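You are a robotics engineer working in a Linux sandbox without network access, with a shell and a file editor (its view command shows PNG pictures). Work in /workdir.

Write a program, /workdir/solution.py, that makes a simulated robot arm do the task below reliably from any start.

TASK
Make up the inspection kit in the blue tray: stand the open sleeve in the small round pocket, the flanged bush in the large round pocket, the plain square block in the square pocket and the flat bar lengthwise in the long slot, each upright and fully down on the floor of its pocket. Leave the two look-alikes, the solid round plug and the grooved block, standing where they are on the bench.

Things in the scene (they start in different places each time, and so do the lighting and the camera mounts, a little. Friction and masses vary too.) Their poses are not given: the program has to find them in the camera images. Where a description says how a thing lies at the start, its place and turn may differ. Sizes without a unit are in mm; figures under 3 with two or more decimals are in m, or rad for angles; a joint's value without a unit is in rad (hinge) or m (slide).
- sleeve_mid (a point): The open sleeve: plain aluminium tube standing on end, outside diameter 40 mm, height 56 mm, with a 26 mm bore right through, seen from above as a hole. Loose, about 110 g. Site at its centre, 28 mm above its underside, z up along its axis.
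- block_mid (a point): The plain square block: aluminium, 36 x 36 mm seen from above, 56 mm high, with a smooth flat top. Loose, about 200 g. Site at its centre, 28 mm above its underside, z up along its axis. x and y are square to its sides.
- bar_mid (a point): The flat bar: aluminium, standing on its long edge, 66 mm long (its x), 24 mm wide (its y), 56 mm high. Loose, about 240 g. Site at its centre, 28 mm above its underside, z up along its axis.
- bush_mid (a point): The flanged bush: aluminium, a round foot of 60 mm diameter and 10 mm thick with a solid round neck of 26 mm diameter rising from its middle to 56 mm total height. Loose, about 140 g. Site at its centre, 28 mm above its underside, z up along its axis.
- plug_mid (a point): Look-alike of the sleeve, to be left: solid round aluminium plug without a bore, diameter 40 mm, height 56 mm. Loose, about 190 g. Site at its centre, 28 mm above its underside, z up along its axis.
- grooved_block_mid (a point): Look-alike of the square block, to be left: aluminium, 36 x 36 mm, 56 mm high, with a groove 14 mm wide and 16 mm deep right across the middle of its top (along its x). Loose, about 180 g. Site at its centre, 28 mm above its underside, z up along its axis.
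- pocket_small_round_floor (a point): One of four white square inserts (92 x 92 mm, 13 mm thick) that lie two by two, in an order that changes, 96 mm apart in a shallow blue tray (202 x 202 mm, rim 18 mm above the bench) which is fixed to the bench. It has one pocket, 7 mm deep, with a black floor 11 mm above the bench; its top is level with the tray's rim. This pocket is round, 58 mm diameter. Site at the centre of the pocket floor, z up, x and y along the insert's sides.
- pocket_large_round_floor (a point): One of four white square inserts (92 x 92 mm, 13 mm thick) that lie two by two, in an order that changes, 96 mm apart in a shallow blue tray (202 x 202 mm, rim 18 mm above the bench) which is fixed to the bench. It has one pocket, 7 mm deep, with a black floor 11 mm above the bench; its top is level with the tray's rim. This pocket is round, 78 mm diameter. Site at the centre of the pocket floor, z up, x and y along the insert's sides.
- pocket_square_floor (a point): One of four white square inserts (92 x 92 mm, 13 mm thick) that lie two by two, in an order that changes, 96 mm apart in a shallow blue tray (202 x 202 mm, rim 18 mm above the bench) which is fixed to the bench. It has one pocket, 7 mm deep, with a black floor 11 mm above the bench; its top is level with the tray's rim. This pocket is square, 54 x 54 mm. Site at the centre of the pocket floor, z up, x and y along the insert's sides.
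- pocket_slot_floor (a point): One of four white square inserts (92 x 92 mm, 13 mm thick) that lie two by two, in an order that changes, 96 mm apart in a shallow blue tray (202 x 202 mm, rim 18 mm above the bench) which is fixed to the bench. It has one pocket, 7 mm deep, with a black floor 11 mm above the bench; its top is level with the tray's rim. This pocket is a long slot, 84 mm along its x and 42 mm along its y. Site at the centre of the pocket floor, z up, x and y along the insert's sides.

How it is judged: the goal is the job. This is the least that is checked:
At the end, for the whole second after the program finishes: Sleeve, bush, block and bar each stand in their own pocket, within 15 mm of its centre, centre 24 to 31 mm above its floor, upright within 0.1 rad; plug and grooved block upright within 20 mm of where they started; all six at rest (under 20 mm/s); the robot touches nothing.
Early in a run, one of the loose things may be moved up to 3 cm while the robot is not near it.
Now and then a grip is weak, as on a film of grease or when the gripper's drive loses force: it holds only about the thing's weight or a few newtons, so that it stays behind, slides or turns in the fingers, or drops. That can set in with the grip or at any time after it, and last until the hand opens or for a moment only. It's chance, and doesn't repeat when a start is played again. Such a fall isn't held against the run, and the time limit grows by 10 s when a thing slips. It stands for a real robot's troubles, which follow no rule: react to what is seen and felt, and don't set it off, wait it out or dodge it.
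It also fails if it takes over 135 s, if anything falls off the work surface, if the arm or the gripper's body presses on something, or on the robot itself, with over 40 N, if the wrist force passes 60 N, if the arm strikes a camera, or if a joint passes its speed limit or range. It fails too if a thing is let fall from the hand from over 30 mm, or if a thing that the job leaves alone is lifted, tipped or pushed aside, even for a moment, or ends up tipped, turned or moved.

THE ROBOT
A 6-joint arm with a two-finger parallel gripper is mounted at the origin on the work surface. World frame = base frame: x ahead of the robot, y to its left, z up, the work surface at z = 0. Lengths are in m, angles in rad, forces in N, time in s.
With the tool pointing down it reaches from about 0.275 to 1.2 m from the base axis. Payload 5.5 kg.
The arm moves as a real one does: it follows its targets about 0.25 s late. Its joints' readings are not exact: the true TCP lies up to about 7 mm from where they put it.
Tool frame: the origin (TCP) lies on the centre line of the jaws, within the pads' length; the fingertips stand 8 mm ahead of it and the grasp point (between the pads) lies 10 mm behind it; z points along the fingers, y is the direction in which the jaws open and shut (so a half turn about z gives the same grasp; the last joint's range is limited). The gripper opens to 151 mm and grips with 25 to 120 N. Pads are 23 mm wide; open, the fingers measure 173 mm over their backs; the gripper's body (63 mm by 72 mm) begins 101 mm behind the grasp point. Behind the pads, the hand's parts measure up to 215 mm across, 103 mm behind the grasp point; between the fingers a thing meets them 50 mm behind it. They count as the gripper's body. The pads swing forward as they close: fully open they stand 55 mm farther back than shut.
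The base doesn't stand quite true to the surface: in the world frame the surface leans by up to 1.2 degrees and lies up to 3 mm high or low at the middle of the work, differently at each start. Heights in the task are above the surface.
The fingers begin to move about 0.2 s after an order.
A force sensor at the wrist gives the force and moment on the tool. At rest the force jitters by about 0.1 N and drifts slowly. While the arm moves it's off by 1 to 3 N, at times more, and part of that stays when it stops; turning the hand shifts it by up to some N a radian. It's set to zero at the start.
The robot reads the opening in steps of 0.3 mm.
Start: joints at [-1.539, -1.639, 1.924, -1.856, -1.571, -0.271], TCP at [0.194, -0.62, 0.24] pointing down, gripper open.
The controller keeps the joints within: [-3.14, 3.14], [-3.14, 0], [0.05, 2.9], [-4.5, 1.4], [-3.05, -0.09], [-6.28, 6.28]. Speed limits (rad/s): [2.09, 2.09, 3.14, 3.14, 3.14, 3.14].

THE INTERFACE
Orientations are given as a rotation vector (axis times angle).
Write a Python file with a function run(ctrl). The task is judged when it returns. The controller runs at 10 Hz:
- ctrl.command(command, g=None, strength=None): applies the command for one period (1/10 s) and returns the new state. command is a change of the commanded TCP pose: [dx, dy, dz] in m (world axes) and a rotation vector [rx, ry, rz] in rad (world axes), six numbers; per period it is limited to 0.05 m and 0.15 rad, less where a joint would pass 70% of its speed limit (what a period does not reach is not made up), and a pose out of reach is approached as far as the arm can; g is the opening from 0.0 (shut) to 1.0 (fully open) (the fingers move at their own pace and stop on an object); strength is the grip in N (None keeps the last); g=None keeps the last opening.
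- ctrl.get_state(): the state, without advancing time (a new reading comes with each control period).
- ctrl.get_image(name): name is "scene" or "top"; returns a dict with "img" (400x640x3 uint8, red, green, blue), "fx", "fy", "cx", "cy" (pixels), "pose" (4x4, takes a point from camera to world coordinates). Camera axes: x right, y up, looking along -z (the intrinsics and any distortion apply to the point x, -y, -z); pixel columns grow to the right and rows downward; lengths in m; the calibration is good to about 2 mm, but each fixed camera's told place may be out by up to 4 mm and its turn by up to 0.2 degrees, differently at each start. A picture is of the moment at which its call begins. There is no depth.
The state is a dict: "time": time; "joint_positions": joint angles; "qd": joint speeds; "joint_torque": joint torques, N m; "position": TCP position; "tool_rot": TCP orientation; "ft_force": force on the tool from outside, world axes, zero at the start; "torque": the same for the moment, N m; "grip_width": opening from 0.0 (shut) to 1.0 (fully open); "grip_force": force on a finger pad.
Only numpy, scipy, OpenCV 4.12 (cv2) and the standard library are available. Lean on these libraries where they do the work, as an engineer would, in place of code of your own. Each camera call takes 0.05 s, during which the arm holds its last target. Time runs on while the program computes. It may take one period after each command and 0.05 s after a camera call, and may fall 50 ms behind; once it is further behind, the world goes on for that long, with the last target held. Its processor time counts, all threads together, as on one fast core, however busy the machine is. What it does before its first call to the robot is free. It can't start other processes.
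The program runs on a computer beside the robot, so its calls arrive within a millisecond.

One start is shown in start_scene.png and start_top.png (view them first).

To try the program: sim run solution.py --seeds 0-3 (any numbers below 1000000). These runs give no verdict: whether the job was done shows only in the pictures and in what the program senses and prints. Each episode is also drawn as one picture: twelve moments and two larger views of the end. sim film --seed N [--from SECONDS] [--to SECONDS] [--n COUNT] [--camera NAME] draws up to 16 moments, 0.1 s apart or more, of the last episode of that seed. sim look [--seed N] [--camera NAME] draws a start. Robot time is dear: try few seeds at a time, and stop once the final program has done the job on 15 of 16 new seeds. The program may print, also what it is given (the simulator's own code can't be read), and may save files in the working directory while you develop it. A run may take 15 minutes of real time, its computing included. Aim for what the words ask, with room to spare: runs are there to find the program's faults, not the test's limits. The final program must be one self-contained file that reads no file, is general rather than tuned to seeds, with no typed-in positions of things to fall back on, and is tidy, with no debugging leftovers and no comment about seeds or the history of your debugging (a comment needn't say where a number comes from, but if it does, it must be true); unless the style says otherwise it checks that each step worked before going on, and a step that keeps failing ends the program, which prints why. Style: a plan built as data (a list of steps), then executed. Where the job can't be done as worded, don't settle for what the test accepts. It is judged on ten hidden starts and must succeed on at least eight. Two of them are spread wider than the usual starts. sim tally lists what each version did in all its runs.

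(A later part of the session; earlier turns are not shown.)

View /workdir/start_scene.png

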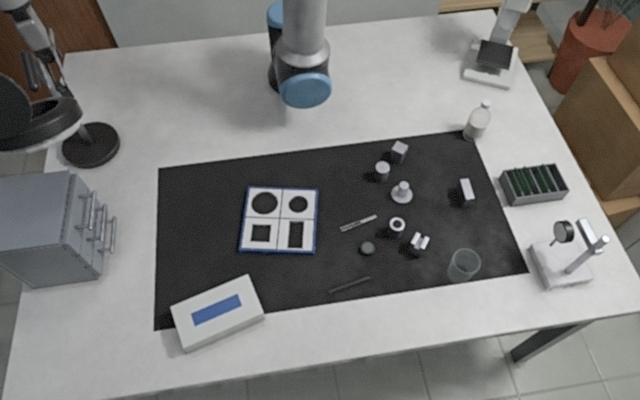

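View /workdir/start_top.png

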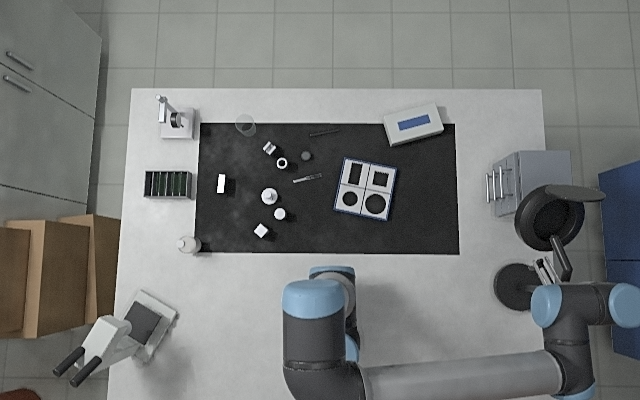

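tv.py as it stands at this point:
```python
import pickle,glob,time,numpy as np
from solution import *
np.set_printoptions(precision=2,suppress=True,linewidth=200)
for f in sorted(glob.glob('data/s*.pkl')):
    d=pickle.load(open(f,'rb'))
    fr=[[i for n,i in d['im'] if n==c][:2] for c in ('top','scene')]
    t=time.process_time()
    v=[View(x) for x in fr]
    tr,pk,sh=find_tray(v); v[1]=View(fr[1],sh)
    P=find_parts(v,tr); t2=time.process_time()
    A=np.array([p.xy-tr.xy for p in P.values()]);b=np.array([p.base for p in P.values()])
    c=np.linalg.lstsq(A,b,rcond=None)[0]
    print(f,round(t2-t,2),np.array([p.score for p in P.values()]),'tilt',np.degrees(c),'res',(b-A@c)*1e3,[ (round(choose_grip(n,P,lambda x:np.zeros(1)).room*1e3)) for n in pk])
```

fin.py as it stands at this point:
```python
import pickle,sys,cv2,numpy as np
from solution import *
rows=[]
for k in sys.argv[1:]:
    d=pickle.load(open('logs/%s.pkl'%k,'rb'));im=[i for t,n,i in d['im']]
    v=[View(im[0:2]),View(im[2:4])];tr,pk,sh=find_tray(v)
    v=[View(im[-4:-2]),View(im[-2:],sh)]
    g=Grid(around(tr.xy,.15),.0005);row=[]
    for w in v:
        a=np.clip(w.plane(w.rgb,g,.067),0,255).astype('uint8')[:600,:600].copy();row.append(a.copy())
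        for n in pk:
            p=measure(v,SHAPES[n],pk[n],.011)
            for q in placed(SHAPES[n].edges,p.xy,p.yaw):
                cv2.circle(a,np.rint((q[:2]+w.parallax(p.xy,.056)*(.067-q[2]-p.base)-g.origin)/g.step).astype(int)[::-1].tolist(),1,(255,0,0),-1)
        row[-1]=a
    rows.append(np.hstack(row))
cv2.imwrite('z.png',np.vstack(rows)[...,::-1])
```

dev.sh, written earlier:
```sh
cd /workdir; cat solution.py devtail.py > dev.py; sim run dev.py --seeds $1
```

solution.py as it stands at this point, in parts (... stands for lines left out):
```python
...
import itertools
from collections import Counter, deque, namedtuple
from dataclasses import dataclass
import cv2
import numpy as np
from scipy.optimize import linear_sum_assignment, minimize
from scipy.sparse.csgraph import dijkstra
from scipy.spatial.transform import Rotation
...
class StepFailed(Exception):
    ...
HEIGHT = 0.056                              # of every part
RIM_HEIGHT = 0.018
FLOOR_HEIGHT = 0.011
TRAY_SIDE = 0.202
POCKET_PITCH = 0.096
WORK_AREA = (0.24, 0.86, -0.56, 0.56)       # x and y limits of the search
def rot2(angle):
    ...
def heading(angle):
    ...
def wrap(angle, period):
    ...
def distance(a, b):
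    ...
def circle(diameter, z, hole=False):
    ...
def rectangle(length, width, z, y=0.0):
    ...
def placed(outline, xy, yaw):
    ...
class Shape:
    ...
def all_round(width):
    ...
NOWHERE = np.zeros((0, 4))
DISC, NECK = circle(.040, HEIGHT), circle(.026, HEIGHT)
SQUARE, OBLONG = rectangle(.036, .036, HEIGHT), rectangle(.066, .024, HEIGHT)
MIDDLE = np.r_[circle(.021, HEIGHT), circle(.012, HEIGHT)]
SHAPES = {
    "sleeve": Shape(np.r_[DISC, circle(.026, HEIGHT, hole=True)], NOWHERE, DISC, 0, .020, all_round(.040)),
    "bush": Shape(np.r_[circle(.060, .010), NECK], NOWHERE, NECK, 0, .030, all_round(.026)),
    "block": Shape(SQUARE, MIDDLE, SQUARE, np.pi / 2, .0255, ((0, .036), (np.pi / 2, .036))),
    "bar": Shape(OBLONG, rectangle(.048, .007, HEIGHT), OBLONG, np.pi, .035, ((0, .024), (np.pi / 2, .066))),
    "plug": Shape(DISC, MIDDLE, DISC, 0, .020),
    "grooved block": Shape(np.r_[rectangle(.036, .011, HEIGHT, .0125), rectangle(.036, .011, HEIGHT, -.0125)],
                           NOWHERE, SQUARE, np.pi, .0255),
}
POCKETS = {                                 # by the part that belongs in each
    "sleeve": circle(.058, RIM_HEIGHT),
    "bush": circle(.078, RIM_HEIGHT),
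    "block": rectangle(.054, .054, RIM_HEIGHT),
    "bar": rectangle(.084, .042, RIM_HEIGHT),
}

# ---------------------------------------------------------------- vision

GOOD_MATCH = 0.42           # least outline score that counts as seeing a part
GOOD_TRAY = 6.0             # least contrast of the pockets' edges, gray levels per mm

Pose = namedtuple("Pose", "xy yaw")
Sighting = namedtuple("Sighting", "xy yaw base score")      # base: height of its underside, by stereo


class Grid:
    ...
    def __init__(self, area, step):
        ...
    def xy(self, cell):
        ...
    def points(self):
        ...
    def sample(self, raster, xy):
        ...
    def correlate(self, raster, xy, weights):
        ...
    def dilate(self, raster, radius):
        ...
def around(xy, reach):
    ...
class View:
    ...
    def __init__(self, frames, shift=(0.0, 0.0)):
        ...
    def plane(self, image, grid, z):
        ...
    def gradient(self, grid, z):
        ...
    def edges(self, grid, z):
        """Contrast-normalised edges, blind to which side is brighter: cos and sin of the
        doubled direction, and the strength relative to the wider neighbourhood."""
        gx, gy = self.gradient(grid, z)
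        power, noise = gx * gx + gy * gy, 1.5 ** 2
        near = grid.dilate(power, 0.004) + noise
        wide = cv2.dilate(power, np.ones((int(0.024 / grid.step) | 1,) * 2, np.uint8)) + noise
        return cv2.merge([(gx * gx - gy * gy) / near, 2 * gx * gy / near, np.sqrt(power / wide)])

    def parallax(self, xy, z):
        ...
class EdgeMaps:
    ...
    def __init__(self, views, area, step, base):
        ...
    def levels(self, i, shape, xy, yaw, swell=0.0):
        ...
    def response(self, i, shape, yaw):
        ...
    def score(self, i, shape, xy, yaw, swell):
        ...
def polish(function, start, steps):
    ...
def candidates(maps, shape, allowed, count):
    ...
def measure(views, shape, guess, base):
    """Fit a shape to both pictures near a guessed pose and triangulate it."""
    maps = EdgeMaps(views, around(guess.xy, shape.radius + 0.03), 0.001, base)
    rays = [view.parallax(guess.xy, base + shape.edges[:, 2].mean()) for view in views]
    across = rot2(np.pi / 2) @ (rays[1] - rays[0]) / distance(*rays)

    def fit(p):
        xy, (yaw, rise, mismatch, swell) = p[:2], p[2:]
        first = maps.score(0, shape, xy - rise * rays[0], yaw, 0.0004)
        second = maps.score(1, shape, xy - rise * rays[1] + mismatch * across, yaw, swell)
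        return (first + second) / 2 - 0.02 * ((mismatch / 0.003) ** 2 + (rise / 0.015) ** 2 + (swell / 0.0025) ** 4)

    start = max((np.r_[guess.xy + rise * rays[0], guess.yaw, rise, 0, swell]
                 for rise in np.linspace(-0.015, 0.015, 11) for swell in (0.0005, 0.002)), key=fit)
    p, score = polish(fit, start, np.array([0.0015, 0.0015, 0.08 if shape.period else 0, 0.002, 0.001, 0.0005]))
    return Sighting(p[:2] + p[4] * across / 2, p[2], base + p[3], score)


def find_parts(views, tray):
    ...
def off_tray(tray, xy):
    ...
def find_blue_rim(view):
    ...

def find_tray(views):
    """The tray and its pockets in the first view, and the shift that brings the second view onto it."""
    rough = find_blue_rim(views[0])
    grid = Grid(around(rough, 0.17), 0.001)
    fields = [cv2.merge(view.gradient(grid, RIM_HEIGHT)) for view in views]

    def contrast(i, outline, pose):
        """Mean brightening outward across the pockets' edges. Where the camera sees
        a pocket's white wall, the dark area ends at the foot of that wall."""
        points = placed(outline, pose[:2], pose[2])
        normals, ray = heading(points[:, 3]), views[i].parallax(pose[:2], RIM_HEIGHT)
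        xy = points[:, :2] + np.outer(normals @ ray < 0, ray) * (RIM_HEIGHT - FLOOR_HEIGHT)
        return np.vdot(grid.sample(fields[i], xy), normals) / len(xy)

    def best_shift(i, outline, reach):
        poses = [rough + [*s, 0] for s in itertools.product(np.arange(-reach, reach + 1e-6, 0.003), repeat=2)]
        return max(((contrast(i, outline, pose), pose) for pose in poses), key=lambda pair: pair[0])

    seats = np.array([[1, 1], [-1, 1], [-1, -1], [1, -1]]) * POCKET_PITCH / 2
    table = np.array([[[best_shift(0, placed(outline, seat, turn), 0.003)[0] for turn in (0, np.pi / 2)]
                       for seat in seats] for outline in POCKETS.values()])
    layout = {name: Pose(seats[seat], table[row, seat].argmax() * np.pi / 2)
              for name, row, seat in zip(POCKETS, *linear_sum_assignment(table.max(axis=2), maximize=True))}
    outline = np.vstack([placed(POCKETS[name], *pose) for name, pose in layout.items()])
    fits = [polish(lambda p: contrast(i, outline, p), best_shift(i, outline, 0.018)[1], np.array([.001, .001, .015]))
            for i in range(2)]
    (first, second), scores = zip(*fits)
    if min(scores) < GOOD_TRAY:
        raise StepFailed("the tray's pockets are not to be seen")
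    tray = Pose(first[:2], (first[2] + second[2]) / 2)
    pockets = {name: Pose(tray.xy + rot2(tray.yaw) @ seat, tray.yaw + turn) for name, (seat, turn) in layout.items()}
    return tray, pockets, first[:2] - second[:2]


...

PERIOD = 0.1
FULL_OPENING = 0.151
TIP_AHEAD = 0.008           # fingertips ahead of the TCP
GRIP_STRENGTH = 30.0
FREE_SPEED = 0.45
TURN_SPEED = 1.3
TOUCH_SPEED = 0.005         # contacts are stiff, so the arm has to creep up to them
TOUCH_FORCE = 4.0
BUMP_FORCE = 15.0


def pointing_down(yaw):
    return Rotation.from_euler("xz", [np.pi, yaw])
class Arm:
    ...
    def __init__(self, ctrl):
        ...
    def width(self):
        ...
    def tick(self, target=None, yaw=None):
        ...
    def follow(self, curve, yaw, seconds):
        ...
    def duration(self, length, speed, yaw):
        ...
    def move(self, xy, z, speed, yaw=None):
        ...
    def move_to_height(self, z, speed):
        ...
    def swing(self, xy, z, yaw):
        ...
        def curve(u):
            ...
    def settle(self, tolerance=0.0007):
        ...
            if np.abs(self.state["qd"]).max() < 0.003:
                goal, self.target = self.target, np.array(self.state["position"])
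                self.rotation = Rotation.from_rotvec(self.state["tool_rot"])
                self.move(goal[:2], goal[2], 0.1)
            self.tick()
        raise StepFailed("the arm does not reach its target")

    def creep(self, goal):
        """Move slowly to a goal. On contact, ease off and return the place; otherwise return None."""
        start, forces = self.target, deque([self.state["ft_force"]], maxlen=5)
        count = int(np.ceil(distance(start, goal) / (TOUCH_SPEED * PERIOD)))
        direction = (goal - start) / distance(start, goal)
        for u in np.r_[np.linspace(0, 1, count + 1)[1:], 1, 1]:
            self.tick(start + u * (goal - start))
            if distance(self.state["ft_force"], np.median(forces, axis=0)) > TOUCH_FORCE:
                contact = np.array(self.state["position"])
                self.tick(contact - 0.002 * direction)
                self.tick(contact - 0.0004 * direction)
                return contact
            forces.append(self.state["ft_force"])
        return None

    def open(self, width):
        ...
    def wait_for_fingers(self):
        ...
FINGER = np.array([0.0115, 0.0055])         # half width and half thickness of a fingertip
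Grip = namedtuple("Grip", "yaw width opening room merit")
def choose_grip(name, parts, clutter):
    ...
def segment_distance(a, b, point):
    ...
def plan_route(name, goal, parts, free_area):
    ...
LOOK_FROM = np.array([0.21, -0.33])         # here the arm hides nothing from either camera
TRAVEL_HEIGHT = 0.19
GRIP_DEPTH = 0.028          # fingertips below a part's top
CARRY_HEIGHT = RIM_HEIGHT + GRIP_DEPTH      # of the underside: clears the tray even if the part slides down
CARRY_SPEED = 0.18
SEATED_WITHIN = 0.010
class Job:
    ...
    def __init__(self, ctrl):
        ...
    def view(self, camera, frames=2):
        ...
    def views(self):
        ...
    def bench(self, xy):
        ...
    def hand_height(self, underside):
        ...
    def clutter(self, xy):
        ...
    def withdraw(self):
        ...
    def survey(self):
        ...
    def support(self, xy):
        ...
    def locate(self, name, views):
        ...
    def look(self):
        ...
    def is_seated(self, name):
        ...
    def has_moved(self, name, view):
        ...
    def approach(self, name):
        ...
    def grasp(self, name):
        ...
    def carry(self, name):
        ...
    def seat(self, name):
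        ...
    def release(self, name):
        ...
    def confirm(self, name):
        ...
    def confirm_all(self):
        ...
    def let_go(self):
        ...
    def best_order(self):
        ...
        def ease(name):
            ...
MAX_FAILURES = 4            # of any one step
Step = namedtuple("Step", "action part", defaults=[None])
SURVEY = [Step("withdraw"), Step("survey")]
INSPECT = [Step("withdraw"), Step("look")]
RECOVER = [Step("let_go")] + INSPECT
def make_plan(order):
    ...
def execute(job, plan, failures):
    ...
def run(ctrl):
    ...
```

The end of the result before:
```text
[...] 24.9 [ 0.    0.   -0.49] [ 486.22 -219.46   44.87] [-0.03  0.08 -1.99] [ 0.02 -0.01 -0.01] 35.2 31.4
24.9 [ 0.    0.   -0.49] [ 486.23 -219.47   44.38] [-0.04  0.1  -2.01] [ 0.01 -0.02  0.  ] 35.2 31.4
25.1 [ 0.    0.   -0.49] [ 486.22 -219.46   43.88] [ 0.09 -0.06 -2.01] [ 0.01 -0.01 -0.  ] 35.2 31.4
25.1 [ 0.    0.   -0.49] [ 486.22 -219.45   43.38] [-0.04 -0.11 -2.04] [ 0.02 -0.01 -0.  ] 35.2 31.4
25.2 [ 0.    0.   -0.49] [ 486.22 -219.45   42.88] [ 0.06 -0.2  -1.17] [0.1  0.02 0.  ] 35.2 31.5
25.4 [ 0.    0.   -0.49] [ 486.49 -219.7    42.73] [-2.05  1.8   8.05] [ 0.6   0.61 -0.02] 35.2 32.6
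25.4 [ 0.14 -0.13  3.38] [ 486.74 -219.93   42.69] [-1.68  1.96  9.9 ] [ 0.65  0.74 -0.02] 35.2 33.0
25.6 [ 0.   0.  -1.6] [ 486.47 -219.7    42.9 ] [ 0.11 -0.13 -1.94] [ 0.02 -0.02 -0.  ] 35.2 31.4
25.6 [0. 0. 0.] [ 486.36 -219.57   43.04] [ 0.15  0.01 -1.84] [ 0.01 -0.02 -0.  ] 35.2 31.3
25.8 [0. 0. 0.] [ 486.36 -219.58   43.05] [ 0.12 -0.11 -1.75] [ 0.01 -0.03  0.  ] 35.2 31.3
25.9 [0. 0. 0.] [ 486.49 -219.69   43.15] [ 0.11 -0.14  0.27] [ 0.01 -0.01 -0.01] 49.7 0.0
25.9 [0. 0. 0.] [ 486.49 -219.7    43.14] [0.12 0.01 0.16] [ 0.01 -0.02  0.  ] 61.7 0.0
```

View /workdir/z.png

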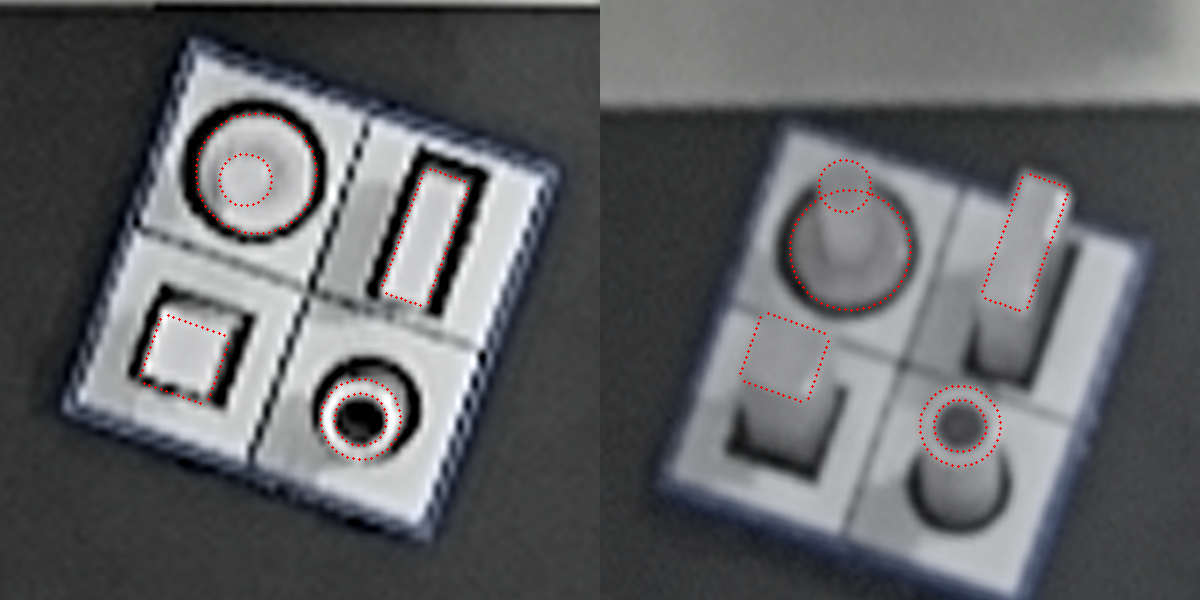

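```bash
cd /workdir; cat > tw.py <<'E'
import pickle,glob,numpy as np
from solution import *
np.set_printoptions(precision=2,suppress=True,linewidth=200)
tiles=[]
for f in sorted(glob.glob('data/s*.pkl')):
    d=pickle.load(open(f,'rb'))
    v=[View([i for n,i in d['im'] if n==c][:2]) for c in ('top','scene')]
    tr,pk,sh=find_tray(v); v[1].eye[:2]+=sh
    g=Grid(around(tr.xy,.17),.001);out=[]
    o=np.vstack([placed(POCKETS[n],*pk[n]) for n in pk]); o=placed(placed(o,-tr.xy,0),(0,0),-tr.yaw)
    for w in v:
        F=cv2.merge(w.gradient(g,.018));ray=w.parallax(tr.xy,.018)
        def c(p):
            q=placed(o,p[:2],p[2]);n=heading(q[:,3]);xy=q[:,:2]+np.outer(n@ray<0,ray)*p[3]-p[4]*n
            return np.vdot(g.sample(F,xy),n)/len(n)
        p=np.r_[tr.xy,tr.yaw,.004,0.0005]
        for k in range(4): p,s=polish(c,p,np.array([.001,.001,.01,.002,.0005]))
        out+=[(p-np.r_[tr.xy,tr.yaw,0,0])*1e3,round(s,1)]
    print(f,*out)
    g=Grid(around(tr.xy,.12),.0006);tiles.append(np.clip(v[1].plane(v[1].rgb,g,.018),0,255).astype('uint8')[:400,:400])
cv2.imwrite('z.png',np.vstack([np.hstack(tiles[i:i+4]) for i in (0,4)])[...,::-1])
E
python3 tw.py
```

View /workdir/z.png

```text
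data/s0.pkl [ 0.39 -0.46 -1.25 15.66  0.53] 33.9 [2.1  0.14 0.93 0.27 1.85] 17.6
data/s1.pkl [-0.35  0.1  -0.12  5.28  1.08] 31.5 [ 1.9  -0.09 -0.94  0.3   1.85] 21.1
data/s14.pkl [-0.91  0.52 -0.7  -3.37  1.15] 29.0 [ 0.6   0.02 -0.14  5.99  1.37] 18.4
data/s18.pkl [ 0.44 -0.25  0.8  11.97  0.45] 32.0 [ 1.22  0.25 -0.77  2.72  1.48] 20.4
data/s2.pkl [-0.69  1.03 -2.78 -2.35  1.63] 28.7 [2.06 0.62 1.73 2.31 2.45] 19.3
data/s20.pkl [-0.89  1.08  1.23 -3.04  1.26] 24.8 [ 1.18  0.4  -0.77  3.45  1.59] 20.2
data/s28.pkl [ 0.06 -0.04  1.85 13.71  0.64] 31.7 [ 0.4   0.06 -1.51  6.88  1.15] 18.4
data/s29.pkl [-0.46  0.28  6.62  3.05  1.05] 31.9 [ 1.22  0.25 -4.17  4.21  1.75] 20.7
data/s34.pkl [-0.15  0.19 -0.64  6.31  0.56] 25.4 [1.07 0.15 0.06 4.31 1.6 ] 19.4
data/s35.pkl [-0.91  1.09 -1.03 -8.43  1.55] 26.2 [ 1.99  0.17 -1.    1.07  1.79] 21.2
data/s39.pkl [-0.36  0.41 -1.2   3.78  0.89] 31.4 [0.77 0.21 0.34 5.24 1.41] 19.5
data/s4.pkl [-0.24  0.28 -3.21  4.15  0.92] 32.1 [1.84 0.51 3.14 0.76 1.12] 18.5
data/s46.pkl [-0.86  0.68  1.96 -1.4   1.4 ] 28.7 [ 1.73  0.33 -1.33  0.75  1.52] 18.0
data/s48.pkl [-0.79  0.49  0.87 -3.99  1.44] 30.2 [ 1.37  0.06 -1.37  3.02  1.37] 15.6
data/s58.pkl [ 0.81 -0.26 -1.04 25.43  0.55] 25.1 [ 1.88 -0.02 -0.49  1.45  1.96] 20.2
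data/s6.pkl [ -0.83   1.45   0.18 -16.67   1.8 ] 27.6 [2.05 0.17 0.24 0.53 1.6 ] 19.8
data/s61.pkl [-1.    0.73 -2.63 -5.31  1.65] 32.5 [ 0.27 -0.06  1.92  7.63  1.41] 17.5
data/s62.pkl [-0.15  0.13 -0.58  5.33  0.84] 28.6 [ 1.23  0.08 -0.85  2.92  1.4 ] 18.2
```

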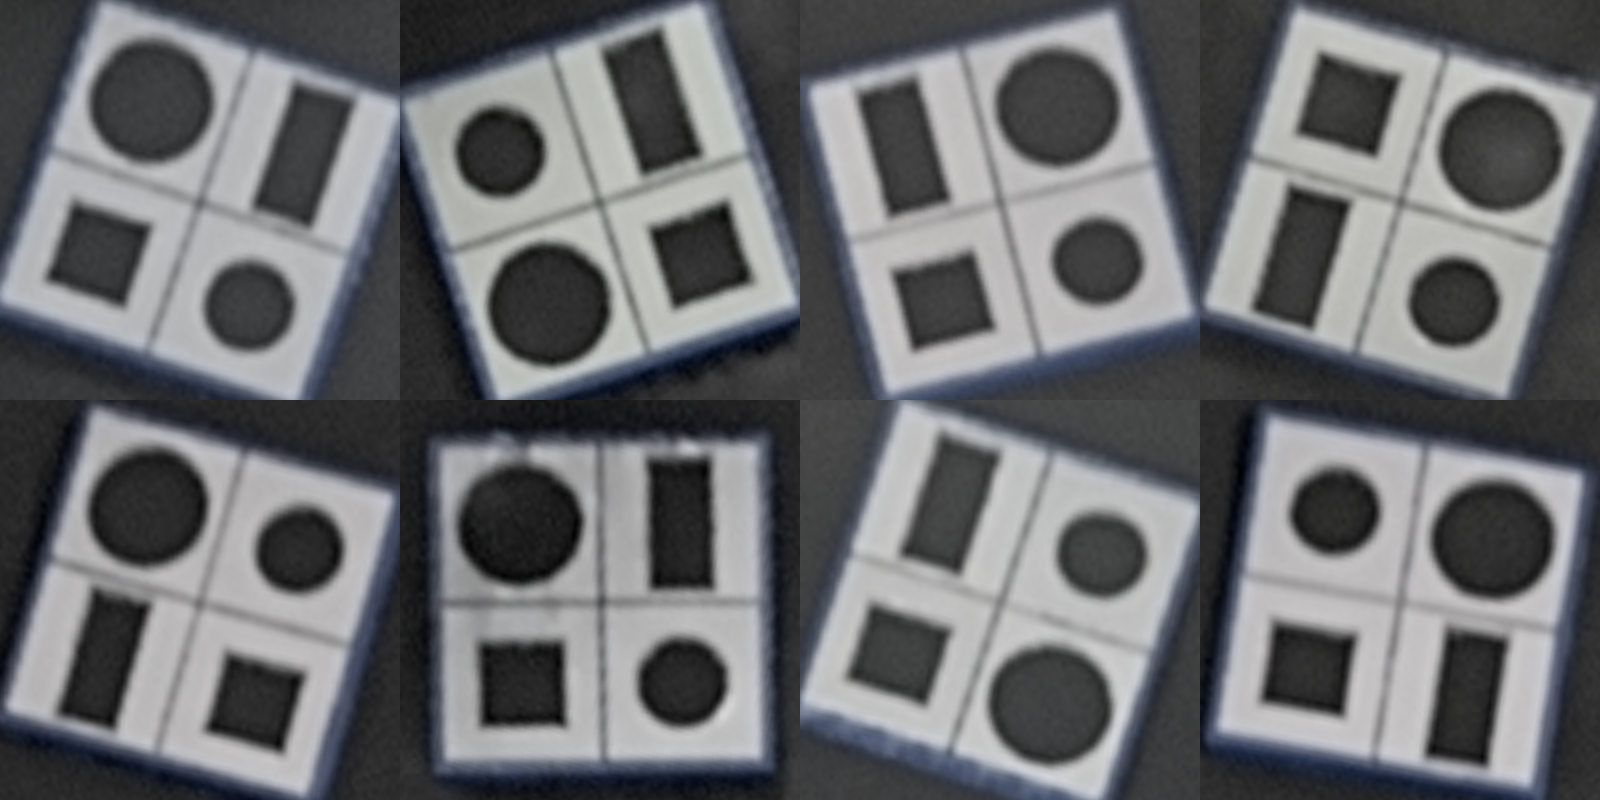

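```bash
cd /workdir; python3 - <<'E'
s=open('solution.py').read()
a=s.index("    def contrast(i, outline, pose):");b=s.index("    def best_shift")
s=s[:a]+'''    depth = RIM_HEIGHT - FLOOR_HEIGHT

    def contrast(i, outline, pose, wall=depth / 2, swell=0.001):
        """Mean brightening outward across the pockets' edges. A pocket looks smaller by glare (swell)
        and by as much of its far wall as the light makes look white (wall)."""
        points = placed(outline, pose[:2], pose[2])
        normals, ray = heading(points[:, 3]), views[i].parallax(pose[:2], RIM_HEIGHT)
        xy = points[:, :2] + np.outer(normals @ ray < 0, ray) * wall - swell * normals
        return np.vdot(grid.sample(fields[i], xy), normals) / len(xy)

    def fit(i, outline):
        p = np.r_[best_shift(i, outline, 0.018)[1], depth / 2, 0.001]
        for _ in range(3):
            p, score = polish(lambda q: contrast(i, outline, q[:3], *q[3:]) - 0.3 * (2 * q[3] / depth - 1) ** 4,
                              p, np.array([0.001, 0.001, 0.01, 0.002, 0.0005]))
        return p[:3], score

'''+s[b:]
s=s.replace("for view in views]\n\n    depth","for view in views]\n    depth")
a=s.index("    fits = [polish(");b=s.index("    if min(scores)")
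s=s[:a]+"    (first, second), scores = zip(fit(0, outline), fit(1, outline))\n"+s[b:]
s=s.replace("power, noise = gx * gx + gy * gy, 1.5 ** 2","power, noise = gx * gx + gy * gy, FAINT_EDGE ** 2")
s=s.replace("GOOD_TRAY = 6.0","FAINT_EDGE = 1.5            # gray levels per mm; weaker edges count for little\nGOOD_TRAY = 6.0")
s=s.replace('''    def creep(self, goal):''','''    def creep(self, goal, speed=TOUCH_SPEED):''').replace("(TOUCH_SPEED * PERIOD)","(speed * PERIOD)").replace("TOUCH_SPEED = 0.005","TOUCH_SPEED = 0.007")
s=s.replace("def creep(self, goal, speed=TOUCH_SPEED)","def creep(self, goal)").replace("(speed * PERIOD)","(TOUCH_SPEED * PERIOD)")
open('solution.py','w').write(s)
E
cat > tn.py <<'E'
import pickle,glob,numpy as np,solution as S
from solution import *
np.set_printoptions(precision=2,suppress=True,linewidth=200)
for f in glob.glob('logs/*.pkl'):
  d=pickle.load(open(f,'rb'));im=[i for t,n,i in d['im']]
  for fe in (1.5,1.,.6):
    S.FAINT_EDGE=fe
    v0=[View(im[0:2]),View(im[2:4])];tr,pk,sh=find_tray(v0);v0[1].eye[:2]+=sh
    v=[View(im[-4:-2]),View(im[-2:],sh)]
    m=[measure(v,SHAPES[n],pk[n],.011) for n in pk]
    print(f,fe,np.array([x.score for x in m]),np.array([x.base-.011 for x in m])*1e3,'empty',np.array([measure(v0,SHAPES[n],pk[n],.011).score for n in pk]))
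E
python3 tn.py; sed -i 's/^FAINT_EDGE = 1.5/FAINT_EDGE = 0.9/' solution.py; python3 tv.py; sh dev.sh 1-4
```

```text
logs/291302.pkl 1.5 [0.56 0.59 0.35 0.6 ] [-2.36 -1.91  3.57 -1.23] empty [0.12 0.2  0.13 0.25]
logs/291302.pkl 1.0 [0.57 0.59 0.36 0.61] [-2.4  -1.7   3.38 -1.07] empty [0.13 0.21 0.14 0.26]
logs/291302.pkl 0.6 [0.57 0.59 0.37 0.61] [-2.43 -1.93  3.44 -1.25] empty [0.13 0.21 0.14 0.26]
data/s0.pkl 1.04 [0.81 0.65 0.8  0.84 0.81 0.75] tilt [-0.43  0.74] res [-0.48  0.17 -0.13 -0.18 -0.14  0.6 ] [16, 16, 16, 16]
data/s1.pkl 1.03 [0.64 0.64 0.79 0.77 0.79 0.63] tilt [-0.57  0.04] res [-0.25  0.61  0.16 -0.23  0.04 -0.  ] [16, 16, 16, 16]
data/s14.pkl 1.03 [0.75 0.66 0.77 0.68 0.75 0.64] tilt [ 0.61 -0.53] res [-0.8   0.38 -0.3  -0.98 -0.69  1.4 ] [16, 16, 16, 16]
data/s18.pkl 1.08 [0.79 0.63 0.76 0.54 0.81 0.64] tilt [ 0.9  -0.02] res [ 0.51  0.55  0.17 -0.49  0.07 -0.5 ] [16, 16, 16, 16]
data/s2.pkl 1.06 [0.56 0.61 0.81 0.79 0.81 0.74] tilt [0.63 0.71] res [-0.16  0.26  0.44 -0.7  -0.3   0.47] [16, 16, 16, 16]
data/s20.pkl 1.04 [0.77 0.64 0.78 0.83 0.8  0.71] tilt [ 0.69 -0.92] res [-0.53 -0.21  0.21  0.15  0.03  0.38] [16, 16, 16, 16]
data/s28.pkl 1.09 [0.82 0.67 0.78 0.61 0.77 0.74] tilt [ 0.48 -0.3 ] res [-0.58  0.37  0.7   0.17 -0.36 -0.53] [16, 16, 16, 16]
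data/s29.pkl 1.03 [0.84 0.61 0.74 0.76 0.79 0.77] tilt [-0.39 -1.42] res [-0.26 -0.64  0.15  0.13 -0.34  0.79] [16, 16, 13, 13]
data/s34.pkl 1.0 [0.74 0.66 0.8  0.8  0.81 0.73] tilt [-0.07  0.17] res [-0.08  0.22 -0.32 -0.16  0.05  0.09] [16, 16, 16, 16]
data/s35.pkl 1.01 [0.71 0.69 0.82 0.82 0.83 0.78] tilt [0.1  0.27] res [-0.02 -0.06  0.37 -0.41  0.08  0.16] [16, 16, 16, 16]
data/s39.pkl 1.01 [0.81 0.52 0.76 0.78 0.81 0.66] tilt [0.82 0.41] res [-0.33  0.03  0.45  0.2  -0.05 -0.36] [16, 16, 16, 16]
data/s4.pkl 1.08 [0.82 0.66 0.6  0.73 0.79 0.72] tilt [-0.71  0.24] res [ 0.15  0.03 -0.08 -0.06  0.29 -0.47] [16, 16, 16, 16]
data/s46.pkl 1.08 [0.77 0.65 0.82 0.61 0.83 0.78] tilt [ 0.   -0.75] res [-0.41  0.54  0.   -0.11 -0.23  0.09] [16, 16, 16, 16]
data/s48.pkl 1.11 [0.78 0.62 0.76 0.8  0.8  0.6 ] tilt [-0.18 -0.65] res [-1.05  0.99  0.14 -0.09 -0.63 -0.24] [16, 16, 16, 16]
data/s58.pkl 1.0 [0.79 0.65 0.79 0.77 0.81 0.65] tilt [-0.86  0.56] res [ 0.17 -0.16  0.14  0.1  -0.38  0.62] [16, 16, 16, 16]
data/s6.pkl 0.98 [0.82 0.66 0.81 0.82 0.8  0.76] tilt [-0.6   0.15] res [ 0.18 -0.11 -0.32  0.01 -0.04  0.22] [16, 16, 10, 16]
data/s61.pkl 1.02 [0.78 0.65 0.81 0.72 0.82 0.68] tilt [0.86 0.36] res [ 0.1   0.38 -0.55 -0.36 -0.16  0.8 ] [16, 16, 16, 16]
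data/s62.pkl 1.01 [0.82 0.6  0.8  0.81 0.76 0.74] tilt [ 0.5 -0.9] res [ 0.47 -0.29 -0.12  0.08 -0.23  0.39] [16, 16, 16, 16]
seed 1: ran (77.86 s, 1.71 s of it while the program computed)
  peaks (forces smoothed over 0.04 s; joint_speed as a share of its limit): {'wrist_N': 17.84, 'joint_speed': 0.53}
  printed:
    2.5 survey shift [-6.6  7.6] slope [-0.5  0.1] scores [0.64, 0.64, 0.78, 0.77, 0.78, 0.63]
    5.0 s, approach: the sleeve has moved
    7.6 look  e [-2.6  3. ]
    12.7 grasp sleeve room 16.0 w 38.3 F 30.8
      contact sleeve 0.21911699595896644
    26.8 look sleeve [-4.3  8. ] dz-1.0 y0.0 s0.60 e [-2.6  3. ]
    31.3 grasp bush room 16.0 w 24.6 F 30.3
      contact bush 0.36783283534035094
    43.8 look sleeve [-4.3  8.1] dz-0.9 y0.0 s0.60 | bush [0.7 2.6] dz-1.4 y0.0 s0.61 e [-7.8  8.3]
    48.9 grasp bar room 16.0 w 65.4 F 33.7
      contact bar 4.4113112494155935
    60.3 look sleeve [-4.4  8.1] dz-1.0 y0.0 s0.61 | bush [0.6 2.6] dz-1.5 y0.0 s0.62 | bar [-1.5  1.9] dz-1.5 y-0.3 s0.61 e [-6.4 10.1]
    65.2 grasp block room 16.0 w 35.2 F 31.8
      contact block 0.6919054422284063
    76.6 look sleeve [-4.3  8.2] dz-0.9 y0.0 s0.60 | bush [0.6 2.6] dz-1.3 y0.0 s0.61 | block [0.2 1.7] dz0.2 y0.7 s0.55 | bar [-1.4  2. ] dz-1.6 y-0.2 s0.61 e [-7.5 10.1]
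    The kit is complete after 76.3 s.
    log 303267
seed 2: ran (112.71 s, 2.71 s of it while the program computed)
  peaks (forces smoothed over 0.04 s; joint_speed as a share of its limit): {'wrist_N': 17.68, 'joint_speed': 0.58}
  printed:
    2.5 survey shift [ 1.1 -4.6] slope [0.7 0.7] scores [0.5, 0.58, 0.79, 0.75, 0.78, 0.7]
    5.2 s, approach: the bar has moved
    8.1 look  e [ 0.4 -1.9]
    13.4 grasp bar room 16.0 w 65.4 F 34.0
      contact bar -0.20377791576045579
    28.3 look bar [4.5 7.4] dz1.7 y0.2 s0.48 e [ 0.4 -1.9]
    33.8 grasp bush room 16.0 w 24.3 F 30.6
      contact bush 0.412687295881016
    48.0 s, look: the bush is not to be seen standing
    49.1 look bush [2.7 8.4] dz3.0 y0.0 s0.44 | bar [3.8 7.5] dz0.3 y0.0 s0.54 e [6.1 2.4]
    53.9 grasp block room 16.0 w 35.2 F 31.8
      contact block 0.0967055590998106
    66.1 s, look: the bush is not to be seen standing
    66.8 s, look: the block is not to be seen standing
    68.0 look bush [2.7 8.4] dz3.4 y0.0 s0.44 | block [-1.1  6.1] dz5.1 y2.4 s0.42 | bar [4.  7.4] dz0.1 y-0.1 s0.57 e [6.1 2.4]
    72.3 grasp block room 16.0 w 34.9 F 31.8
      contact block 5.422615983182479
      search 5.284568723648214
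      search 5.516705586034551
      search 5.456504491033888
      search 5.463448134283066
    92.7 look bush [2.7 8.3] dz1.4 y0.0 s0.37 | block [-1.9  2. ] dz-3.0 y0.1 s0.38 | bar [4.1 7.2] dz0.8 y0.8 s0.51 e [6.1 2.4]
    97.7 grasp sleeve room 16.0 w 38.0 F 31.3
      contact sleeve -1.2298236268979899
    111.3 look sleeve [-1.3  5.4] dz-1.8 y-0.0 s0.55 | bush [2.7 8.4] dz0.6 y0.0 s0.37 | block [-0.6  2.1] dz-0.6 y-0.1 s0.37 | bar [4.2 7.3] dz0.7 y0.3 s0.51 e [6.1 2.4]
    The kit is complete after 111.0 s.
    log 279520
seed 3: ran (79.64 s, 1.89 s of it while the program computed)
  peaks (forces smoothed over 0.04 s; joint_speed as a share of its limit): {'wrist_N': 12.96, 'joint_speed': 0.47}
  printed:
    2.5 survey shift [-3.8 -2.7] slope [1.4 0.1] scores [0.79, 0.65, 0.77, 0.78, 0.77, 0.66]
    5.2 s, approach: the sleeve has moved
    8.1 look  e [-1.5 -1.1]
    13.3 grasp block room 16.0 w 34.9 F 31.7
      contact block -0.7875623341229778
    27.1 look block [-2.4  6. ] dz-3.4 y-0.1 s0.50 e [-1.5 -1.1]
    32.1 grasp bar room 16.0 w 22.9 F 30.8
      contact bar -0.6106218099466223
    45.3 look block [-2.3  6.1] dz-3.6 y0.5 s0.48 | bar [7.  0.4] dz-0.5 y-1.5 s0.55 e [-5.1  1.4]
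    50.0 grasp bush room 16.0 w 24.3 F 29.8
      contact bush 0.20510239504337863
    61.2 look bush [1.6 1.2] dz-2.4 y-0.0 s0.58 | block [-2.4  6.1] dz-3.6 y0.2 s0.49 | bar [7.3 0.4] dz-0.1 y-1.6 s0.55 e [-2.9 -0.9]
    66.2 grasp sleeve room 16.0 w 38.0 F 31.0
      contact sleeve -0.5310798110990598
    78.3 look sleeve [-0.2  2.7] dz-0.9 y0.0 s0.48 | bush [1.8 1.2] dz-2.4 y-0.0 s0.58 | block [-2.3  6. ] dz-3.6 y0.5 s0.49 | bar [7.5 0.5] dz0.6 y-1.7 s0.56 e [-2.3 -0.9]
    The kit is complete after 78.0 s.
    log 265629
seed 4: ran (95.63 s, 1.88 s of it while the program computed)
  peaks (forces smoothed over 0.04 s; joint_speed as a share of its limit): {'wrist_N': 15.58, 'joint_speed': 0.48}
  printed:
    2.6 survey shift [ 2.5 -1.2] slope [-0.7  0.2] scores [0.79, 0.67, 0.58, 0.75, 0.81, 0.71]
    5.5 s, approach: the sleeve has moved
    8.5 look  e [ 1.  -0.5]
    14.0 grasp bush room 16.0 w 24.6 F 30.6
      contact bush 4.348023688441782
    28.8 look bush [-2.6  4.7] dz-0.4 y0.0 s0.57 e [ 1.  -0.5]
    33.8 grasp block room 16.0 w 35.2 F 31.8
      contact block 5.211299107599113
      search 5.350218320664034
      search 5.271048946248677
      search 5.353566719759735
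      search 5.2616713288149635
    57.7 look bush [-2.7  4.7] dz-0.3 y0.0 s0.58 | block [-0.6 -1.9] dz-0.9 y0.1 s0.46 e [-2.1  2.6]
    63.3 grasp bar room 16.0 w 23.2 F 31.2
      contact bar 4.3326555800146105
    77.4 look bush [-2.7  4.7] dz-0.3 y0.0 s0.58 | block [-0.3 -2.2] dz-0.4 y2.0 s0.49 | bar [-6.8 -0.6] dz-3.4 y1.6 s0.51 e [-2.1  2.6]
    82.3 grasp sleeve room 16.0 w 38.0 F 31.1
      contact sleeve 2.892557029524269
    94.3 look sleeve [-0.3  2.7] dz1.8 y0.0 s0.56 | bush [-2.7  4.6] dz-0.4 y0.0 s0.58 | block [-0.4 -2.1] dz-0.6 y1.0 s0.46 | bar [-6.6  0.1] dz-1.9 y0.5 s0.55 e [-5.8 -0.2]
    The kit is complete after 94.0 s.
    log 295963
seed 1 drawn, picture: /workdir/pics/film_24_1.png
seed 2 drawn, picture: /workdir/pics/film_24_2.png
seed 3 drawn, picture: /workdir/pics/film_24_3.png
seed 4 drawn, picture: /workdir/pics/film_24_4.png
4 run
```

```bash
cd /workdir; python3 fin.py 279520 265629; cat > an.py <<'E'
import pickle,glob,sys,numpy as np
from solution import *
np.set_printoptions(precision=1,suppress=True,linewidth=200)
for k in sys.argv[1:]:
  d=pickle.load(open('logs/%s.pkl'%k,'rb'));im=[i for t,n,i in d['im']];T=np.array([t for t,n,i in d['im']])
  v0=[View(im[0:2]),View(im[2:4])];tr,pk,sh=find_tray(v0);v0[1].eye[:2]+=sh;P=find_parts(v0,tr)
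  v=[View(im[-4:-2]),View(im[-2:],sh)]
  def st(t): 
    s=min(d['log'],key=lambda l:abs(l[2]['time']-t))[2]; return s['position'],Rotation.from_rotvec(s['tool_rot']).as_euler('xyz')[2],s
  print(k,'shift',sh*1e3)
  for t,n,a in d['ev']:
    if n=='carry': p0,y0,s0=st(t)
    if n=='release':
      p1,y1,s1=st(t);m=measure(v,SHAPES[a[0]],pk[a[0]],.011)
      print(' %-6s pick'%a[0],p0*1e3,'yaw %4.0f'%np.degrees(y0),'place',p1*1e3,'yaw %4.0f'%np.degrees(y1),'seen-hand',(m.xy-p1[:2])*1e3,'in hand frame',(m.xy-p1[:2])@rot2(y1)*1e3, 'pick: seen-hand',(P[a[0]].xy-p0[:2])*1e3,(P[a[0]].xy-p0[:2])@rot2(y0)*1e3)
E
python3 an.py 291302 303267 279520 265629 295963
```

View /workdir/z.png

```text
291302 shift [11.1  0.5]
 block  pick [620.3 182.2  36.6] yaw -121 place [ 486.5 -219.7   42.9] yaw -109 seen-hand [5.  3.9] in hand frame [-5.4  3.4] pick: seen-hand [ -5.2 -13.3] [14.1  2.4]
 bush   pick [681.2  47.   35.1] yaw  -45 place [ 400.1 -189.6   42.6] yaw  -45 seen-hand [2.  3.6] in hand frame [-1.1  4. ] pick: seen-hand [-0.1  1.7] [-1.3  1.1]
 sleeve pick [630.6 285.4  37.4] yaw  -75 place [ 521.7 -132.2   43.3] yaw  -75 seen-hand [0.2 4.1] in hand frame [-3.9  1.3] pick: seen-hand [0.8 2.7] [-2.4  1.4]
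 bar    pick [510.4  40.7  36.6] yaw  -54 place [ 431.3 -100.2   46.2] yaw  -19 seen-hand [-0.6  4.4] in hand frame [-2.   3.9] pick: seen-hand [0.7 3.1] [-2.1  2.4]
303267 shift [-6.6  7.6]
 sleeve pick [320.2 320.3  38.8] yaw -135 place [ 546.6 -197.7   47.1] yaw -135 seen-hand [-5.5  7.2] in hand frame [-1.2 -9. ] pick: seen-hand [ 6.2 21.1] [-19.3 -10.5]
 bush   pick [466.4 104.1  37.2] yaw  165 place [ 643.2 -173.    46.5] yaw  165 seen-hand [-7.7 11.1] in hand frame [10.3 -8.7] pick: seen-hand [-8.2  8.2] [10.1 -5.8]
 bar    pick [591.9 179.4  36.1] yaw   77 place [ 520.6 -113.4   51.8] yaw  108 seen-hand [-8.1 12.4] in hand frame [14.3  3.9] pick: seen-hand [-6.9 10.2] [8.4 9. ]
 block  pick [650.5  55.5  35.3] yaw  106 place [612.7 -83.4  47.1] yaw  108 seen-hand [-7.6 11.8] in hand frame [13.6  3.6] pick: seen-hand [-7.7 10.2] [11.9  4.7]
279520 shift [ 1.1 -4.6]
 bar    pick [512.5 321.1  40.7] yaw  -65 place [ 515.9 -375.6   42.6] yaw -106 seen-hand [3.3 5.6] in hand frame [-6.3  1.6] pick: seen-hand [ -9.4 -28.9] [ 22.1 -20.8]
 bush   pick [607.6 330.4  42.1] yaw -135 place [ 418.1 -353.1   42.4] yaw -135 seen-hand [8.8 9. ] in hand frame [-12.6  -0.1] pick: seen-hand [5.8 2.6] [-5.9  2.3]
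 block  pick [521.5 123.7  38.4] yaw -120 place [ 536.9 -287.3   44.4] yaw -106 seen-hand [4.4 4.6] in hand frame [-5.6  2.9] pick: seen-hand [5.7 2.4] [-5.   3.7]
 block  pick [ 535.9 -281.3   49.6] yaw  166 place [ 536.8 -287.2   49.7] yaw  164 seen-hand [4.6 4.4] in hand frame [-3.1 -5.5] pick: seen-hand [ -8.7 407.4] [ 106.  -393.5]
 sleeve pick [317.2 312.1  38.3] yaw   75 place [ 444.8 -260.6   42.2] yaw   75 seen-hand [4.6 8.2] in hand frame [ 9.1 -2.3] pick: seen-hand [6.2 2.2] [ 3.7 -5.4]
265629 shift [-3.8 -2.7]
 block  pick [600.1 241.8  39.1] yaw -115 place [ 432.  -249.8   43.8] yaw  -87 seen-hand [-3.8  4.8] in hand frame [-5.  -3.5] pick: seen-hand [-1.9 -1.2] [ 1.9 -1.2]
 bar    pick [714.7 100.3  41.3] yaw -101 place [ 531.6 -246.8   46.3] yaw -177 seen-hand [2.  1.8] in hand frame [-2.1 -1.7] pick: seen-hand [-5.3  1.4] [-0.3 -5.5]
 bush   pick [606.2  14.6  38.7] yaw -105 place [ 428.  -154.3   44.8] yaw -105 seen-hand [-1.5  0.5] in hand frame [-0.1 -1.5] pick: seen-hand [-3.3 -0.8] [ 1.7 -3. ]
 sleeve pick [595.  158.6  38.8] yaw  -75 place [ 523.2 -148.7   46.4] yaw  -75 seen-hand [-2.9  1.9] in hand frame [-2.6 -2.3] pick: seen-hand [17.1 -1.4] [ 5.7 16.1]
295963 shift [ 2.5 -1.2]
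 bush   pick [655.5 250.8  36. ] yaw -135 place [ 536.9 -347.2   50.4] yaw -135 seen-hand [0.3 1.1] in hand frame [-1.  -0.6] pick: seen-hand [ 0.7 -0.5] [-0.1  0.9]
 block  pick [337.9 299.   39.9] yaw -166 place [ 447.8 -322.3   52.5] yaw  163 seen-hand [-2.9  0.5] in hand frame [2.9 0.3] pick: seen-hand [-2.6  2.5] [ 2.  -3.1]
 bar    pick [592.6 341.2  37.1] yaw  105 place [ 567.6 -258.4   50.4] yaw  163 seen-hand [-9.  3.] in hand frame [ 9.5 -0.3] pick: seen-hand [-2.5  2.6] [3.2 1.7]
 sleeve pick [566.5 174.7  36.8] yaw  150 place [ 479.1 -227.5   49.8] yaw  150 seen-hand [-6.   2.3] in hand frame [6.3 1. ] pick: seen-hand [  2.6 -16.1] [-10.3  12.6]
```

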